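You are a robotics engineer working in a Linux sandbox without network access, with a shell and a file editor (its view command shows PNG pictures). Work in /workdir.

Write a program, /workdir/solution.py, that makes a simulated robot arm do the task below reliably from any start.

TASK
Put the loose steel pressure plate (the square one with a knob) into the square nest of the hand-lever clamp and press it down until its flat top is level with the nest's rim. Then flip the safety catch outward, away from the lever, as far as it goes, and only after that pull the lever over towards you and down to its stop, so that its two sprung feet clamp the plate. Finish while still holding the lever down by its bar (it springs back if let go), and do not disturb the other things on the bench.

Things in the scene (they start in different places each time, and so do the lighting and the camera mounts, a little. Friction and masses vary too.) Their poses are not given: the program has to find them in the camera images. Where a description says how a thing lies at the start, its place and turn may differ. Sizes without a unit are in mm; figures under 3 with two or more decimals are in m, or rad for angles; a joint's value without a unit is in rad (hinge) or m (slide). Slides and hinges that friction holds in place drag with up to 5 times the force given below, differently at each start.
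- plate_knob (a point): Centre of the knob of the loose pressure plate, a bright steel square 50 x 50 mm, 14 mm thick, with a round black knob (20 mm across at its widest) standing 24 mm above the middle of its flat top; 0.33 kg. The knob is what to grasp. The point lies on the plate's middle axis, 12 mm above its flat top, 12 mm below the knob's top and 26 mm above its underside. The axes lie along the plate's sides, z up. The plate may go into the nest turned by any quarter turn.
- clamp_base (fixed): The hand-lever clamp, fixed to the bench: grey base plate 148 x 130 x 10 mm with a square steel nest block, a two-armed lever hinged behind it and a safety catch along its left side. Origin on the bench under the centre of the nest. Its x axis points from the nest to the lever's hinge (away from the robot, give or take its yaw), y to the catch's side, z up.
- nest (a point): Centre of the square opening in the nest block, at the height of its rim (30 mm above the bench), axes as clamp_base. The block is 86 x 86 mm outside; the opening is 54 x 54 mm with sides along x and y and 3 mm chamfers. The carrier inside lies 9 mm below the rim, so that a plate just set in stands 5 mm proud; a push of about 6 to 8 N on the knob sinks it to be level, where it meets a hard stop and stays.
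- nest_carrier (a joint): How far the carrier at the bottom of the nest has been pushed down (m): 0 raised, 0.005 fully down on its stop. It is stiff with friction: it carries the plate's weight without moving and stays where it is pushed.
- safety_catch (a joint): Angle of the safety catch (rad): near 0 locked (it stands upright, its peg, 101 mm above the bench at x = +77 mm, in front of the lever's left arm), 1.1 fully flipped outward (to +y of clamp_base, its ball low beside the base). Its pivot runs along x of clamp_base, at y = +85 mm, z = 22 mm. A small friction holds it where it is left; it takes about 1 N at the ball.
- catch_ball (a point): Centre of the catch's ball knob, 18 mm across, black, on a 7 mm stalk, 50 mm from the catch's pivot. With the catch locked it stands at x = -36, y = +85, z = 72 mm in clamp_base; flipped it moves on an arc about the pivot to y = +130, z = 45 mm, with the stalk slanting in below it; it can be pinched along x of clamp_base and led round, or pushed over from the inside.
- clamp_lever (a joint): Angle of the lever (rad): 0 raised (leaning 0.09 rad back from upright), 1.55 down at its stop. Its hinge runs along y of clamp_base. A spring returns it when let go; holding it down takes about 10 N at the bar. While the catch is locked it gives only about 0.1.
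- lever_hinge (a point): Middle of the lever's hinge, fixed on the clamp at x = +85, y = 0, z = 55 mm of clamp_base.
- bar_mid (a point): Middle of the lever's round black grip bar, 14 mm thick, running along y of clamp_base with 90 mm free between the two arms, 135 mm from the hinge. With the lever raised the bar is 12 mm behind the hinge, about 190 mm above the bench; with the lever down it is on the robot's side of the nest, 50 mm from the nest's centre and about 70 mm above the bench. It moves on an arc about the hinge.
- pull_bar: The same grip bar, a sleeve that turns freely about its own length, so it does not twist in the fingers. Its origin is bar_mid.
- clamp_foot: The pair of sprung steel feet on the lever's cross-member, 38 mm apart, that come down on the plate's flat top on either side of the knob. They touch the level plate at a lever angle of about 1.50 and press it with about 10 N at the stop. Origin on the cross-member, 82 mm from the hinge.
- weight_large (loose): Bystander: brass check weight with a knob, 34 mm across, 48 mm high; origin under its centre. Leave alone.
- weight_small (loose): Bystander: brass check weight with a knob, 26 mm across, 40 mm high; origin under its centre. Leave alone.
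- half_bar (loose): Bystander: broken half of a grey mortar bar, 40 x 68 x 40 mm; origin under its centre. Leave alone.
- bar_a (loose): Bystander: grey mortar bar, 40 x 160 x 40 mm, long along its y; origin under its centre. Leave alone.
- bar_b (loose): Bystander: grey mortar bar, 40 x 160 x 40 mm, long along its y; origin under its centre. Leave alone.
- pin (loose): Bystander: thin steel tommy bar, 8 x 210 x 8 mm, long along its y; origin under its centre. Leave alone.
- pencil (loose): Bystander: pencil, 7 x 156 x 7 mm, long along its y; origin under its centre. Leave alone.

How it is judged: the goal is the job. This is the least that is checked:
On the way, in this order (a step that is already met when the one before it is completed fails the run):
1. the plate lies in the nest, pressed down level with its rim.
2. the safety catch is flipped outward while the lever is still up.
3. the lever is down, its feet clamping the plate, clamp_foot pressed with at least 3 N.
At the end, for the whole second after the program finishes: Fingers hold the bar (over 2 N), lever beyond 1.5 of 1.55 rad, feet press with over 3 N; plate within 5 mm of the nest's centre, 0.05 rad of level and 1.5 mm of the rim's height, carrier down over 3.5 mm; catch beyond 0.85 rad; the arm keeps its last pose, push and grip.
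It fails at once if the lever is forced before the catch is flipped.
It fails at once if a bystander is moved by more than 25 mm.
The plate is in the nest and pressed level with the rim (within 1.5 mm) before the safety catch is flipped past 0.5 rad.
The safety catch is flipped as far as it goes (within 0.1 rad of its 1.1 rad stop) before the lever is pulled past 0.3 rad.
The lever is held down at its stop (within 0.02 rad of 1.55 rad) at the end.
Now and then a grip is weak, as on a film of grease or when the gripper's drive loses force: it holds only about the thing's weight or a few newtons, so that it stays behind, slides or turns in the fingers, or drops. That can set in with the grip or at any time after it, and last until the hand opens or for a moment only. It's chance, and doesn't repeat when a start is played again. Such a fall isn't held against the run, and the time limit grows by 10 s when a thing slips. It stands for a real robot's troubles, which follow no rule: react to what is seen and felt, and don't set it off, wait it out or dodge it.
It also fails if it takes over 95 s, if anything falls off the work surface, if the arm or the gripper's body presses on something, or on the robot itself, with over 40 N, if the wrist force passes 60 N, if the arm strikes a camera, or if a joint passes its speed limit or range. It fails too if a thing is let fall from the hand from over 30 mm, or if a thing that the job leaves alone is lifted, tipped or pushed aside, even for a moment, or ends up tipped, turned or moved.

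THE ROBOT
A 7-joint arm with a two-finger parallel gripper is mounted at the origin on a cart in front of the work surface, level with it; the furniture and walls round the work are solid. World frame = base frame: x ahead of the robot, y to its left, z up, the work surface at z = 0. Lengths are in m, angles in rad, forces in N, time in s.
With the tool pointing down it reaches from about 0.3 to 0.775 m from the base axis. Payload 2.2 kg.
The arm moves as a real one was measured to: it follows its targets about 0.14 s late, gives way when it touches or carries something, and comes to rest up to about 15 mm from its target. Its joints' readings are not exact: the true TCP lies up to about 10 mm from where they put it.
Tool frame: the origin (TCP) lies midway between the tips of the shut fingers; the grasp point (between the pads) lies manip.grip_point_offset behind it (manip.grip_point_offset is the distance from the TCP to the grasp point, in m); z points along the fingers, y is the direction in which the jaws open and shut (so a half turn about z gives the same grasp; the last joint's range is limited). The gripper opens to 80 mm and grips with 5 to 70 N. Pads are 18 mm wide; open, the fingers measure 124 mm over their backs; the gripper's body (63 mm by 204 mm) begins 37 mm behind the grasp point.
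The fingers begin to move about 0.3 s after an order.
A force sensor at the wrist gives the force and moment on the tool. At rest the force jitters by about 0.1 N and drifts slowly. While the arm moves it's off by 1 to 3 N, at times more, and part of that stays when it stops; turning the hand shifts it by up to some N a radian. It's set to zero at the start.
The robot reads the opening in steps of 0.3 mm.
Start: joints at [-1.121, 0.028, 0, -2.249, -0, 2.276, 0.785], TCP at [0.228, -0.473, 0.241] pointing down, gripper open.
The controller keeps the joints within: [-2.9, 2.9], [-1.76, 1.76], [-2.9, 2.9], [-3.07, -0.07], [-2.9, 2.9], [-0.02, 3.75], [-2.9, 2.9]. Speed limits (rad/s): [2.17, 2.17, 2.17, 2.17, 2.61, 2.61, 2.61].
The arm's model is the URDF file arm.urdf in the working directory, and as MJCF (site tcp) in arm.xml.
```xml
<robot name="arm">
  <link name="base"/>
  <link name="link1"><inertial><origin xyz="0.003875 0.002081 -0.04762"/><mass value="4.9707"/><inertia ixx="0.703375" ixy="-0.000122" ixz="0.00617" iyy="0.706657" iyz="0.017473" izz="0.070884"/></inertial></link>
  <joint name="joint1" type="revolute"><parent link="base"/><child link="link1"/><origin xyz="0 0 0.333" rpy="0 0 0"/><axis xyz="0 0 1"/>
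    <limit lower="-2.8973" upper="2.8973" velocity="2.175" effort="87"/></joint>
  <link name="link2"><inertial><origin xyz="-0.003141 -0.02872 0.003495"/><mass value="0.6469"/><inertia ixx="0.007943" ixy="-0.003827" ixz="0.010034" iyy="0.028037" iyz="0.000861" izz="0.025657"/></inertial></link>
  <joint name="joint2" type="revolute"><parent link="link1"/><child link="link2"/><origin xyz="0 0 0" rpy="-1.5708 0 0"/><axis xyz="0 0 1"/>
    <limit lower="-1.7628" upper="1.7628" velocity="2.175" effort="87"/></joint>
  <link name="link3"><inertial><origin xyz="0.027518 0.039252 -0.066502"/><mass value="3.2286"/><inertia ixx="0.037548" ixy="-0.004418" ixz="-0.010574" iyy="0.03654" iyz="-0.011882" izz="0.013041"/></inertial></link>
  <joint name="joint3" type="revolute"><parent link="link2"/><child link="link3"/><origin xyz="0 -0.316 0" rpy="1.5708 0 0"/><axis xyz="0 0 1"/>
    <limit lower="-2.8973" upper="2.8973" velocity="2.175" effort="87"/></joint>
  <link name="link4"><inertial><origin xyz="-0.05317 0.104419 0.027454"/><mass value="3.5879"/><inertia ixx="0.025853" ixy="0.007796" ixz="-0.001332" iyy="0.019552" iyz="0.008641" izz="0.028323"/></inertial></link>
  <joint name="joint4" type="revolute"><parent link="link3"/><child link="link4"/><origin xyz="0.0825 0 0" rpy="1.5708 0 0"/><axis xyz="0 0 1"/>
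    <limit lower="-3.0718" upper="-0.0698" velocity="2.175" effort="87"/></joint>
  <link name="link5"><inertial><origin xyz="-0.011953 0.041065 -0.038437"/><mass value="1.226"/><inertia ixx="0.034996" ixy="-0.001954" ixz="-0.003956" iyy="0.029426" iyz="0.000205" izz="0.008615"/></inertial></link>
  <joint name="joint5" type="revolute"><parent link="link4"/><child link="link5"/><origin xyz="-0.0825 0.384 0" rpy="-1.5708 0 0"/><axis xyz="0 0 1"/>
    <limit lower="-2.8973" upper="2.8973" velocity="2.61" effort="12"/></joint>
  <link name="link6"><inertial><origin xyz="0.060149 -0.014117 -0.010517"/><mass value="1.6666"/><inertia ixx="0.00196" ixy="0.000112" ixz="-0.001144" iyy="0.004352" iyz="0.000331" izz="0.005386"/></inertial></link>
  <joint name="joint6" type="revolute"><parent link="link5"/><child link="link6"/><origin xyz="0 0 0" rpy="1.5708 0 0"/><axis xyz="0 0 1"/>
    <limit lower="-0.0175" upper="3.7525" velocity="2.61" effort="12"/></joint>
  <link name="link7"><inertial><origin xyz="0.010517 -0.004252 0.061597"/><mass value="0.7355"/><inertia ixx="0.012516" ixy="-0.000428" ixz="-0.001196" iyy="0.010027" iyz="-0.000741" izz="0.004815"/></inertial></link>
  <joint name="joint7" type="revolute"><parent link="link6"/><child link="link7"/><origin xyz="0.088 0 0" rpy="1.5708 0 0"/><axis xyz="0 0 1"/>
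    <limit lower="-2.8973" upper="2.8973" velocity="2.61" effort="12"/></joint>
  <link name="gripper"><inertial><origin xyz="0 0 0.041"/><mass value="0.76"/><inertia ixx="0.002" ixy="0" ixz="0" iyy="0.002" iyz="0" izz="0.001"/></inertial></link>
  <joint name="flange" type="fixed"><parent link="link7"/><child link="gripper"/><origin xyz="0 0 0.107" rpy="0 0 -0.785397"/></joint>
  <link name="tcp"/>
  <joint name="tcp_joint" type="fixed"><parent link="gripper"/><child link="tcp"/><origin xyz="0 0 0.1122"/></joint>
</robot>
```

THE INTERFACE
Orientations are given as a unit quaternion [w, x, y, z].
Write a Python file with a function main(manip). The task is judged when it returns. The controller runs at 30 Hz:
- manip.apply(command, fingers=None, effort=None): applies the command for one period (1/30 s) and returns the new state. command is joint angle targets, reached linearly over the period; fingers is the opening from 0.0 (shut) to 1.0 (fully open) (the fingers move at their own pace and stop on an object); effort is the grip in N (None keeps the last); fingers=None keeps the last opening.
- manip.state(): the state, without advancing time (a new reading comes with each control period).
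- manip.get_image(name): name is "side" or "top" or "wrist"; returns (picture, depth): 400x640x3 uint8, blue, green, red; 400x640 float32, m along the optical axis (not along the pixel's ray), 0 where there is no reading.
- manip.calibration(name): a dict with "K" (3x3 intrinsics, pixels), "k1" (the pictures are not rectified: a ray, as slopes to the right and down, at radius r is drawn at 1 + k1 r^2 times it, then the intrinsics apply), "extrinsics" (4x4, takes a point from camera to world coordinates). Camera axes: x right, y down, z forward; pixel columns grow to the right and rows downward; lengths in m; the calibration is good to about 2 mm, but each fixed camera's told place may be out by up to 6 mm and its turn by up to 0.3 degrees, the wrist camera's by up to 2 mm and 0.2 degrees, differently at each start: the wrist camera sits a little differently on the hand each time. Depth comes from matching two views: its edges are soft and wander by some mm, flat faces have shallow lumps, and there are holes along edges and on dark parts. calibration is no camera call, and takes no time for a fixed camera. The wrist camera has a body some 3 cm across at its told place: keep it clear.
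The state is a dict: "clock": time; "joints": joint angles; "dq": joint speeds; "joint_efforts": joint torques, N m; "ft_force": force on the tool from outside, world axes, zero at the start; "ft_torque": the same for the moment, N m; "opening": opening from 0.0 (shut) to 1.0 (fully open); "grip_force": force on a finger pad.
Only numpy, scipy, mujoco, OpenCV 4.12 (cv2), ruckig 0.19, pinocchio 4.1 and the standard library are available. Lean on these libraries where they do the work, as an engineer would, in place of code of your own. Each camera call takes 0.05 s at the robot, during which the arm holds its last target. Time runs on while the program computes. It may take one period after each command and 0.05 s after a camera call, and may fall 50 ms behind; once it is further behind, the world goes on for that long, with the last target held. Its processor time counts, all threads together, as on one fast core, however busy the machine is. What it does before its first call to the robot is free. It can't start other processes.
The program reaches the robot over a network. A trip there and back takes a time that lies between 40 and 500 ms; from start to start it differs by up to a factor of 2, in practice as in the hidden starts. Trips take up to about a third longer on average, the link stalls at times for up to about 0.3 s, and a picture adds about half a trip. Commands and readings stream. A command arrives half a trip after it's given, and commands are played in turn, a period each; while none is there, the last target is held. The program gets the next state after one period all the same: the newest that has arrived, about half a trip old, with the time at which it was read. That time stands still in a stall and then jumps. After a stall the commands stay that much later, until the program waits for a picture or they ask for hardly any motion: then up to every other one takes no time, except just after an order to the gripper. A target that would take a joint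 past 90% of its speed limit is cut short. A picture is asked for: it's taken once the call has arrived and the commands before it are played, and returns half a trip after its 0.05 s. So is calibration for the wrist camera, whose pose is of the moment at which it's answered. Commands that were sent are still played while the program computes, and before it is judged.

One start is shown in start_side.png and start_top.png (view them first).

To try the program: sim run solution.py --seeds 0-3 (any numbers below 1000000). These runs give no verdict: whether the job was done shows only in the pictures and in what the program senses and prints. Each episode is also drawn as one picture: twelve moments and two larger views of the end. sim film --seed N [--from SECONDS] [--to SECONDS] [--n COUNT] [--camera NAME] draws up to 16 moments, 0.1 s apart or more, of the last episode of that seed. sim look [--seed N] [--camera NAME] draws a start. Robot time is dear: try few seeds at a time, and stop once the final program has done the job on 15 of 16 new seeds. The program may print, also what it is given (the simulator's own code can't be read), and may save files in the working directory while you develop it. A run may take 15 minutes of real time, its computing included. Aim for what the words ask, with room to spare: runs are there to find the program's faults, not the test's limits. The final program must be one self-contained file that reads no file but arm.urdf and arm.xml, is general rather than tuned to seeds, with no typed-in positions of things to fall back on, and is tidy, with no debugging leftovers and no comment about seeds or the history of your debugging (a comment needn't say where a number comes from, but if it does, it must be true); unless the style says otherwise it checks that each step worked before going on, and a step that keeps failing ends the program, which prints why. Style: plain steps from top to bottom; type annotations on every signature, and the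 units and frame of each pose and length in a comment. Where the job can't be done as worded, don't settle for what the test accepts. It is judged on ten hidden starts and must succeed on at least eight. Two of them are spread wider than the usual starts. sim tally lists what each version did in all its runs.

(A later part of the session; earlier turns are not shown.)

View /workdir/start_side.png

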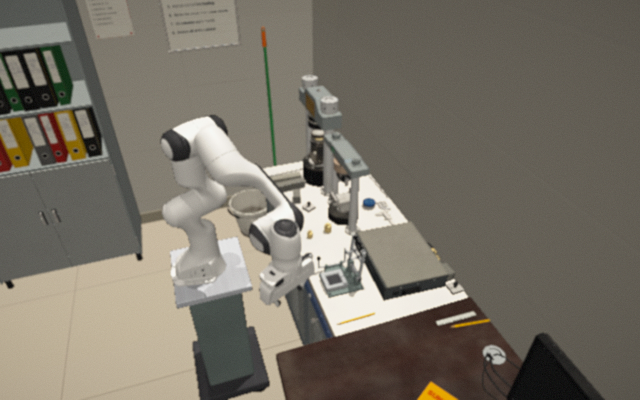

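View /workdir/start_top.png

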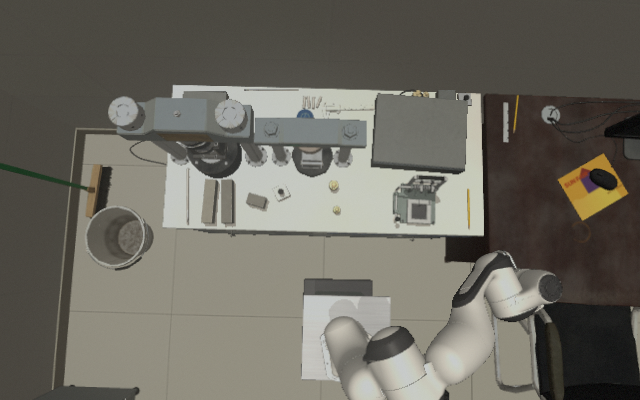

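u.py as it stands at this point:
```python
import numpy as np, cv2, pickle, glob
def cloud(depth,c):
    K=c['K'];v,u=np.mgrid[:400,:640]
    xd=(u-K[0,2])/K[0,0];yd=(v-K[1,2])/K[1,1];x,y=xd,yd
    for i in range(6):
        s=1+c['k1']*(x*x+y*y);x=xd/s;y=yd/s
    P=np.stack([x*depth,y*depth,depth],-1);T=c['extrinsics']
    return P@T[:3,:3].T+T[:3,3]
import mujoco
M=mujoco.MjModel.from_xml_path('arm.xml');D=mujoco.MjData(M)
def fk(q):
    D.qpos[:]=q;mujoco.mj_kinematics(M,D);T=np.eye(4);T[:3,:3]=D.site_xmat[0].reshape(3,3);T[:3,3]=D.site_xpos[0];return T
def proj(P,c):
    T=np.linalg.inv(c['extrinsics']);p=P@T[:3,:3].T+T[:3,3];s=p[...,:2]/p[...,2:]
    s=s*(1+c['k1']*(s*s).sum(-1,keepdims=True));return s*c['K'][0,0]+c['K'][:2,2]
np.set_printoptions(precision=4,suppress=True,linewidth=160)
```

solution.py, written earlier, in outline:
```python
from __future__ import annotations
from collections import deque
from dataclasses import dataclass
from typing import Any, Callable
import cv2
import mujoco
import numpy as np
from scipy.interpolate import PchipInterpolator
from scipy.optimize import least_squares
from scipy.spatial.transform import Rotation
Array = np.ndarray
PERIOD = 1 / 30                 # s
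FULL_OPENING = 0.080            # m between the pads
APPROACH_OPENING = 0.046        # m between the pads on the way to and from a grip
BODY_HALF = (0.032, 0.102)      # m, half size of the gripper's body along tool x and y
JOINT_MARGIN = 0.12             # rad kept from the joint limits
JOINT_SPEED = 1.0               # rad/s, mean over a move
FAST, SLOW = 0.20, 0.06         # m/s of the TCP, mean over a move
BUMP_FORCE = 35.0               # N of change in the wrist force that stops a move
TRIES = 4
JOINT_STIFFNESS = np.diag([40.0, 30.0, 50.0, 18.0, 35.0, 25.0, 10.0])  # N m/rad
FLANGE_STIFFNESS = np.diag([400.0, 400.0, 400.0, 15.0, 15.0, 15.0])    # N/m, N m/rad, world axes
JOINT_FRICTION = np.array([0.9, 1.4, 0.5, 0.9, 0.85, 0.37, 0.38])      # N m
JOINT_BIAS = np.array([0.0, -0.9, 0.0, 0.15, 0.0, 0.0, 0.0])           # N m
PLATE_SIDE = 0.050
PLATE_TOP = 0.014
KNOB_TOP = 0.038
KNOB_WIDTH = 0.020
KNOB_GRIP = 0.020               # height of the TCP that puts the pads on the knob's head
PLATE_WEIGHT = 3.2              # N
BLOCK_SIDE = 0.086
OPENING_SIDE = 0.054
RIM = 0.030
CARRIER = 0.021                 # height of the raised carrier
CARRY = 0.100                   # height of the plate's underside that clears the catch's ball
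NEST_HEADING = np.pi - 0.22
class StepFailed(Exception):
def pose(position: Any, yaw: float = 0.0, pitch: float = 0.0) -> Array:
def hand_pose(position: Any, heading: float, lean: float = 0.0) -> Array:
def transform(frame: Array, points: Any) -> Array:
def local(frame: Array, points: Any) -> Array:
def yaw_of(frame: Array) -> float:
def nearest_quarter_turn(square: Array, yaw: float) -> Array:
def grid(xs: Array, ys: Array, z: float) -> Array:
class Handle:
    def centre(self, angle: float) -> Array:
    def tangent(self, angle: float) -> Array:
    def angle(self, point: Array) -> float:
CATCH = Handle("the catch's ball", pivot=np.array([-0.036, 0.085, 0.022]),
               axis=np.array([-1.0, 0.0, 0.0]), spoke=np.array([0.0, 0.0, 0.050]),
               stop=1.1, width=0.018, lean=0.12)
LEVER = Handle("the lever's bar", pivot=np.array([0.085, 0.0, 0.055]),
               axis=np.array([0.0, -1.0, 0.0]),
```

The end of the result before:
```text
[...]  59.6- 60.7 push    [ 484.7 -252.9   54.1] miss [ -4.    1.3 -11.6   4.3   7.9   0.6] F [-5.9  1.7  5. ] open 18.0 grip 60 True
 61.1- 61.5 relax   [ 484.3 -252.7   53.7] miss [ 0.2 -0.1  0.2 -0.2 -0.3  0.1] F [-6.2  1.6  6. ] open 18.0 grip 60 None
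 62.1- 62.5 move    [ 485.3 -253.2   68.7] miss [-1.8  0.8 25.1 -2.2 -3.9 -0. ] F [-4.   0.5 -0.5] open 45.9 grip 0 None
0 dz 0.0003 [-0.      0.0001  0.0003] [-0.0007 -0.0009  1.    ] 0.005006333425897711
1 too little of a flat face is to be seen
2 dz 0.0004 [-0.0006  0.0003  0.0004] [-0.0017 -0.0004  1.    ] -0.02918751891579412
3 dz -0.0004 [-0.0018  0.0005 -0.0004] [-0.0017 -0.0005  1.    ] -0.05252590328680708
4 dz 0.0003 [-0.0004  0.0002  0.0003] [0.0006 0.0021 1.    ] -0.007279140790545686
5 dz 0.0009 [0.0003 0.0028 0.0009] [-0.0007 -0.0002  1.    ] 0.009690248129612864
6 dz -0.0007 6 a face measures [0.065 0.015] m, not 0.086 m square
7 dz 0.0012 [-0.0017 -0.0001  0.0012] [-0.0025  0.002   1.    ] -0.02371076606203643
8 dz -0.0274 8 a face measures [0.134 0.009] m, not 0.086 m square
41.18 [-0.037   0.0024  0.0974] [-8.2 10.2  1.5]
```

```bash
cd /workdir; cp d/r_296460.pkl d/s2.pkl; cp d/r_310188.pkl d/s1.pkl; cat > v2.py <<'E'
from u import *
from solution import *
def tile(v,i,T,z,half):
    sp=np.linspace(-1.25*half,1.25*half,310);G=transform(T,grid(sp,sp,z));uv=v.project(G)
    a=cv2.remap(i['im'],uv,None,cv2.INTER_LINEAR);a=cv2.convertScaleAbs(a,alpha=150/np.median(a))
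    h=local(T,cloud(i['d'],i['c']))[...,2]-z;b=cv2.applyColorMap(np.clip(h/.016*255+128,0,255).astype('u1'),cv2.COLORMAP_TURBO);b[i['d']==0]=0;b=cv2.remap(b,uv,None,cv2.INTER_NEAREST)
    for x in(a,b):
        x[31,31:278:4]=x[278,31:278:4]=x[31:278:4,31]=x[31:278:4,278]=(0,0,255)
    return np.vstack([a,b])
rows=[]
for f in('d/s2.pkl','d/s1.pkl'):
    o=pickle.load(open(f,'rb'));I=o['ims'];V=[View(i['im'],i['d'],i['c']) for i in I];C=measure_clamp(V[1],spot_clamp(V[0]))
    P=nearest_quarter_turn(measure_plate(V[2],spot_knobs(V[2])[0]),0);T=fk(I[3]['s']['joints']);H=nearest_quarter_turn(measure_plate(V[3],transform(T,[0,0,-.018])),yaw_of(C))
    rows.append(np.hstack([tile(V[1],I[1],C,RIM,.043),tile(V[1],I[1],C,.021,.027),tile(V[2],I[2],P,.014,.025),tile(V[3],I[3],H,.014,.025),tile(V[3],I[3],C,RIM,.043)]))
cv2.imwrite('a.png',np.vstack(rows))
E
python v2.py
```

View /workdir/a.png

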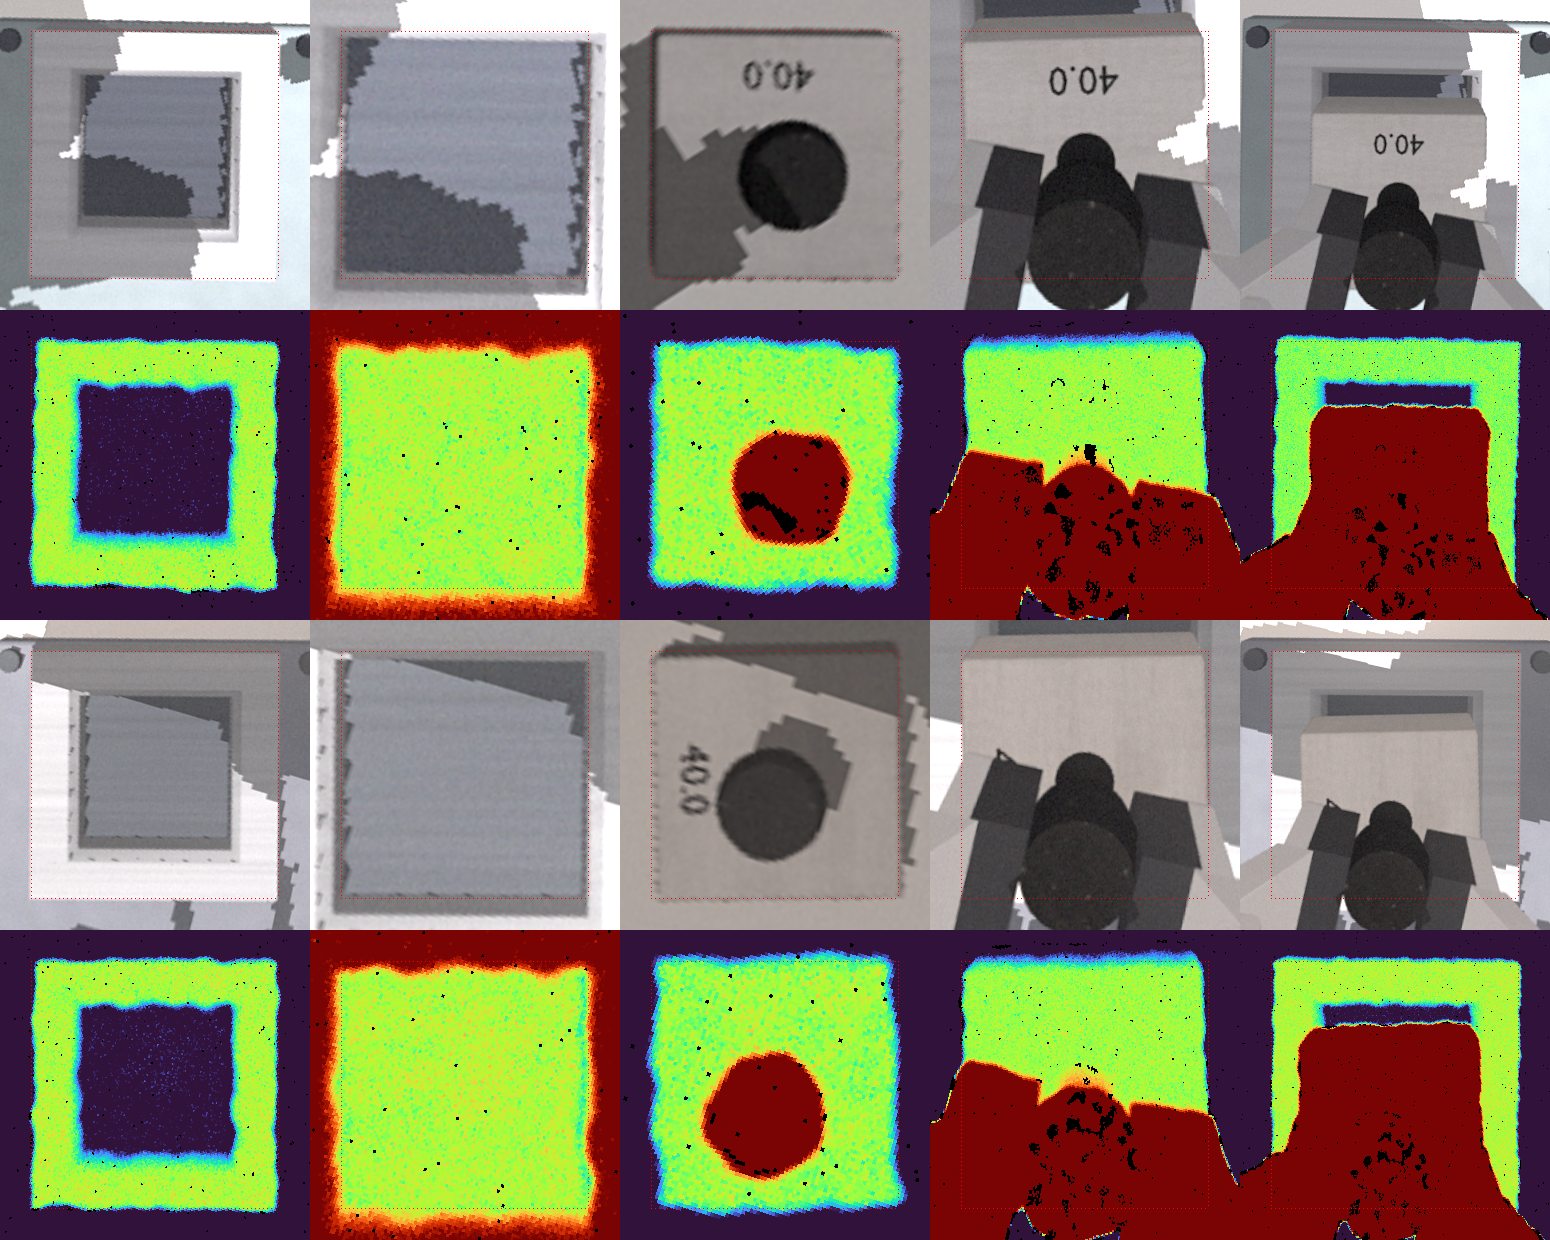

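```bash
cd /workdir; cat > v3.py <<'E'
from u import *
from solution import *
import sys
o=pickle.load(open(sys.argv[1],'rb'));V=[View(i['im'],i['d'],i['c']) for i in o['ims'][:2]];C=measure_clamp(V[1],spot_clamp(V[0]))
L=[l for l in o['log'] if float(sys.argv[2])<l[2]['clock']<float(sys.argv[3])];R0=fk(L[0][2]['joints'])[:3,:3];s0=L[0][2];R=C[:3,:3]
for q,_,s in L[::5]:
    T=fk(s['joints']);print(round(s['clock'],2),(local(C,T[:3,3])*1000).round(1),(Rotation.from_matrix(T[:3,:3]@R0.T).as_rotvec()@R).round(3),(Rotation.from_matrix(fk(q)[:3,:3]@R0.T).as_rotvec()@R).round(3),((s['ft_force']-s0['ft_force'])@R).round(1),((s['ft_torque']-s0['ft_torque'])@R).round(2),round(s['opening']*80,1),round(s['grip_force']))
E
python v3.py d/s1.pkl 37 50; sim film --seed 1 --from 40 --to 46 --n 6 --camera wrist
```

View /workdir/pics/film_9_1.png

```text
37.02 [100.6  -0.3 180.7] [0. 0. 0.] [ 0.004 -0.011  0.008] [0. 0. 0.] [0. 0. 0.] 45.9 0
37.17 [100.6  -0.3 181. ] [-0.    -0.001 -0.   ] [ 0.004 -0.011  0.008] [ 0.1  0.2 -0. ] [ 0.    0.   -0.01] 45.9 0
37.35 [100.7  -0.4 181.2] [-0.    -0.001  0.   ] [ 0.004 -0.011  0.008] [0.  0.1 0. ] [0.01 0.01 0.01] 45.9 0
37.52 [100.7  -0.4 181.3] [-0.    -0.001  0.   ] [ 0.004 -0.011  0.008] [-0.2  0.2 -0.1] [ 0.01  0.01 -0.  ] 45.9 0
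37.68 [100.7  -0.4 181.3] [-0.    -0.001  0.   ] [ 0.004 -0.011  0.008] [ 0.1  0.1 -0.2] [ 0.01  0.01 -0.  ] 35.3 0
37.85 [100.7  -0.4 181.3] [-0.    -0.001  0.   ] [ 0.004 -0.011  0.008] [-0.   0.2 -0.1] [0.   0.01 0.01] 19.0 0
38.02 [100.7  -0.4 181.4] [-0.    -0.001 -0.001] [ 0.004 -0.01   0.008] [ 1.1 -0.5 -1.5] [-0.08 -0.09 -0.11] 13.0 70
38.18 [100.7  -0.4 181.4] [ 0.    -0.001 -0.001] [ 0.004 -0.01   0.008] [ 1.2 -0.3 -1.6] [-0.08 -0.11 -0.12] 13.0 70
38.35 [100.7  -0.4 181.4] [ 0.    -0.001 -0.001] [ 0.002 -0.012  0.006] [ 1.3 -0.4 -1.2] [-0.09 -0.14 -0.11] 13.0 70
38.52 [100.6  -0.3 181.4] [ 0.001 -0.003 -0.001] [-0.003 -0.015  0.004] [ 1.6 -0.5 -0.4] [-0.12 -0.22 -0.11] 13.0 70
38.67 [ 99.   -0.3 181.5] [ 0.001 -0.004 -0.001] [-0.005 -0.016  0.004] [ 1.7 -0.1 -0.3] [-0.06 -0.27 -0.1 ] 13.0 70
38.85 [ 94.5  -0.3 181.8] [-0.    -0.006 -0.002] [-0.002 -0.014  0.005] [ 1.9 -0.5 -0.2] [-0.04 -0.29 -0.09] 13.0 70
39.01 [ 87.9  -0.2 182. ] [ 0.001 -0.006 -0.001] [-0.006 -0.016  0.003] [1.3 0.6 0. ] [-0.01 -0.27 -0.07] 13.0 70
39.18 [ 78.7  -0.  181.6] [ 0.001 -0.006 -0.001] [-0.006 -0.016  0.003] [1.7 0.6 0.5] [ 0.04 -0.3  -0.05] 13.0 70
39.35 [ 68.6   0.1 180.5] [ 0.001 -0.008 -0.001] [-0.007 -0.016  0.003] [1.3 0.9 0.4] [ 0.07 -0.31 -0.04] 13.0 70
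39.51 [ 57.9   0.3 178.4] [ 0.001 -0.008 -0.001] [-0.007 -0.016  0.003] [1.5 0.6 0.9] [ 0.1  -0.32 -0.02] 13.0 70
39.68 [ 45.    0.5 174.8] [ 0.001 -0.009 -0.001] [-0.008 -0.017  0.003] [1.3 1.  1.2] [ 0.13 -0.32 -0.01] 13.0 70
39.85 [ 32.2   0.7 169.7] [ 0.001 -0.011 -0.001] [-0.007 -0.015  0.002] [0.6 1.1 1.4] [ 0.15 -0.3  -0.01] 13.0 70
40.02 [ 19.7   1.  163.1] [ 0.001 -0.009 -0.   ] [-0.009 -0.01   0.002] [0.5 0.8 0. ] [ 0.14 -0.23 -0.02] 13.0 70
40.18 [ 10.9   1.2 157.4] [ 0.001 -0.01  -0.001] [-0.008 -0.006  0.001] [1.1 1.1 0.9] [ 0.12 -0.28  0.  ] 13.0 70
40.35 [  0.9   1.4 149.7] [ 0.001 -0.013 -0.001] [-0.009 -0.006  0.001] [0.8 0.6 1.9] [ 0.15 -0.28  0.  ] 13.0 70
40.52 [ -9.6   1.6 139.8] [ 0.001 -0.014 -0.001] [-0.009 -0.005  0.001] [1.  1.  0.8] [ 0.13 -0.28 -0.  ] 13.0 70
40.68 [-18.7   1.8 129.2] [ 0.    -0.014 -0.001] [-0.01  -0.012 -0.001] [0.3 0.6 1.3] [ 0.15 -0.22  0.01] 13.0 70
40.85 [-26.2   2.1 118.4] [-0.    -0.014 -0.001] [-0.008 -0.014 -0.005] [1.2 0.3 0.7] [ 0.02 -0.37 -0.06] 13.0 70
41.02 [-32.3   2.2 107.7] [-0.001 -0.014 -0.003] [-0.009 -0.013 -0.005] [-0.2  1.3  2.2] [ 0.16 -0.13  0.04] 13.0 70
41.18 [-37.    2.4  97.4] [-0.    -0.015 -0.004] [-0.014 -0.004  0.006] [-0.1  1.1  1.9] [ 0.2  -0.08  0.08] 13.0 70
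41.35 [-40.5   2.5  88. ] [-0.002 -0.009  0.002] [-0.013 -0.002  0.006] [-0.9  1.8  2.9] [ 0.34  0.01 -0.  ] 13.0 70
41.52 [-42.9   2.5  80.1] [-0.008  0.003  0.003] [-0.01  -0.005  0.002] [-1.1  0.7  2.7] [ 0.3   0.07 -0.1 ] 13.0 70
41.68 [-44.6   2.4  73.6] [-0.007  0.007  0.002] [-0.008 -0.009 -0.002] [-1.3  1.8  2.2] [ 0.38  0.03 -0.03] 13.0 70
41.85 [-45.6   2.3  68.9] [-0.004  0.004  0.   ] [-0.008 -0.011 -0.003] [-1.2  2.1  2.1] [0.43 0.04 0.05] 13.0 70
42.02 [-45.9   2.2  66.8] [-0.002 -0.001 -0.   ] [-0.008 -0.011 -0.003] [-2.   3.1  3.9] [0.55 0.06 0.14] 13.0 70
42.18 [-46.    2.2  66.6] [-0.004 -0.006 -0.002] [ 0.003 -0.011 -0.029] [-1.7  2.   4.5] [ 0.42 -0.03  0.09] 13.0 70
42.35 [-46.3   2.2  64.9] [-0.004 -0.009 -0.013] [ 0.02  -0.011 -0.069] [-1.8  1.9  6.2] [ 0.35 -0.11  0.29] 13.0 70
42.52 [-46.6   2.2  62.6] [ 0.001 -0.011 -0.034] [ 0.037 -0.01  -0.11 ] [-2.   2.1  8. ] [ 0.26 -0.2   0.71] 13.0 70
42.68 [-46.8   2.2  61. ] [ 0.006 -0.014 -0.056] [ 0.054 -0.01  -0.149] [-3.   3.1 12.5] [ 0.26 -0.4   1.22] 13.0 71
42.85 [-46.8   2.2  60.9] [ 0.01  -0.018 -0.079] [ 0.068 -0.01  -0.182] [-2.9  2.4 13.4] [ 0.02 -0.52  1.58] 13.0 73
43.02 [-46.9   2.2  60.5] [ 0.015 -0.022 -0.099] [ 0.08  -0.009 -0.212] [-2.5  2.9 15.3] [-0.12 -0.7   1.86] 13.3 74
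43.17 [-46.9   2.2  60.4] [ 0.02  -0.026 -0.118] [ 0.09  -0.009 -0.238] [-1.6  2.8 16. ] [-0.32 -0.89  1.96] 13.3 76
43.35 [-47.    2.2  60.2] [ 0.026 -0.03  -0.14 ] [ 0.1   -0.01  -0.259] [-1.6  2.7 17.2] [-0.39 -1.    2.17] 13.3 78
43.52 [-47.    2.3  60.1] [ 0.032 -0.034 -0.158] [ 0.11  -0.012 -0.277] [-0.7  2.2 17.9] [-0.56 -1.24  2.14] 13.6 79
43.68 [-47.    2.4  60. ] [ 0.038 -0.037 -0.175] [ 0.119 -0.014 -0.293] [-0.9  2.  18.8] [-0.61 -1.22  2.25] 14.0 81
43.85 [-47.    2.5  59.9] [ 0.042 -0.04  -0.189] [ 0.127 -0.016 -0.306] [ 0.2  1.9 19.1] [-0.72 -1.38  2.3 ] 14.0 83
44.02 [-47.    2.6  59.8] [ 0.046 -0.042 -0.201] [ 0.133 -0.017 -0.317] [ 0.   2.  19.8] [-0.75 -1.49  2.35] 14.3 84
44.18 [-47.1   2.6  59.8] [ 0.05  -0.044 -0.211] [ 0.138 -0.018 -0.327] [ 1.   1.9 20.1] [-0.83 -1.71  2.3 ] 14.3 84
44.62 [-47.    2.7  59.7] [ 0.055 -0.048 -0.228] [ 0.14  -0.018 -0.332] [ 1.   1.5 20.1] [-0.88 -1.67  2.51] 14.3 87
picture: /workdir/pics/part_0_1.png
```

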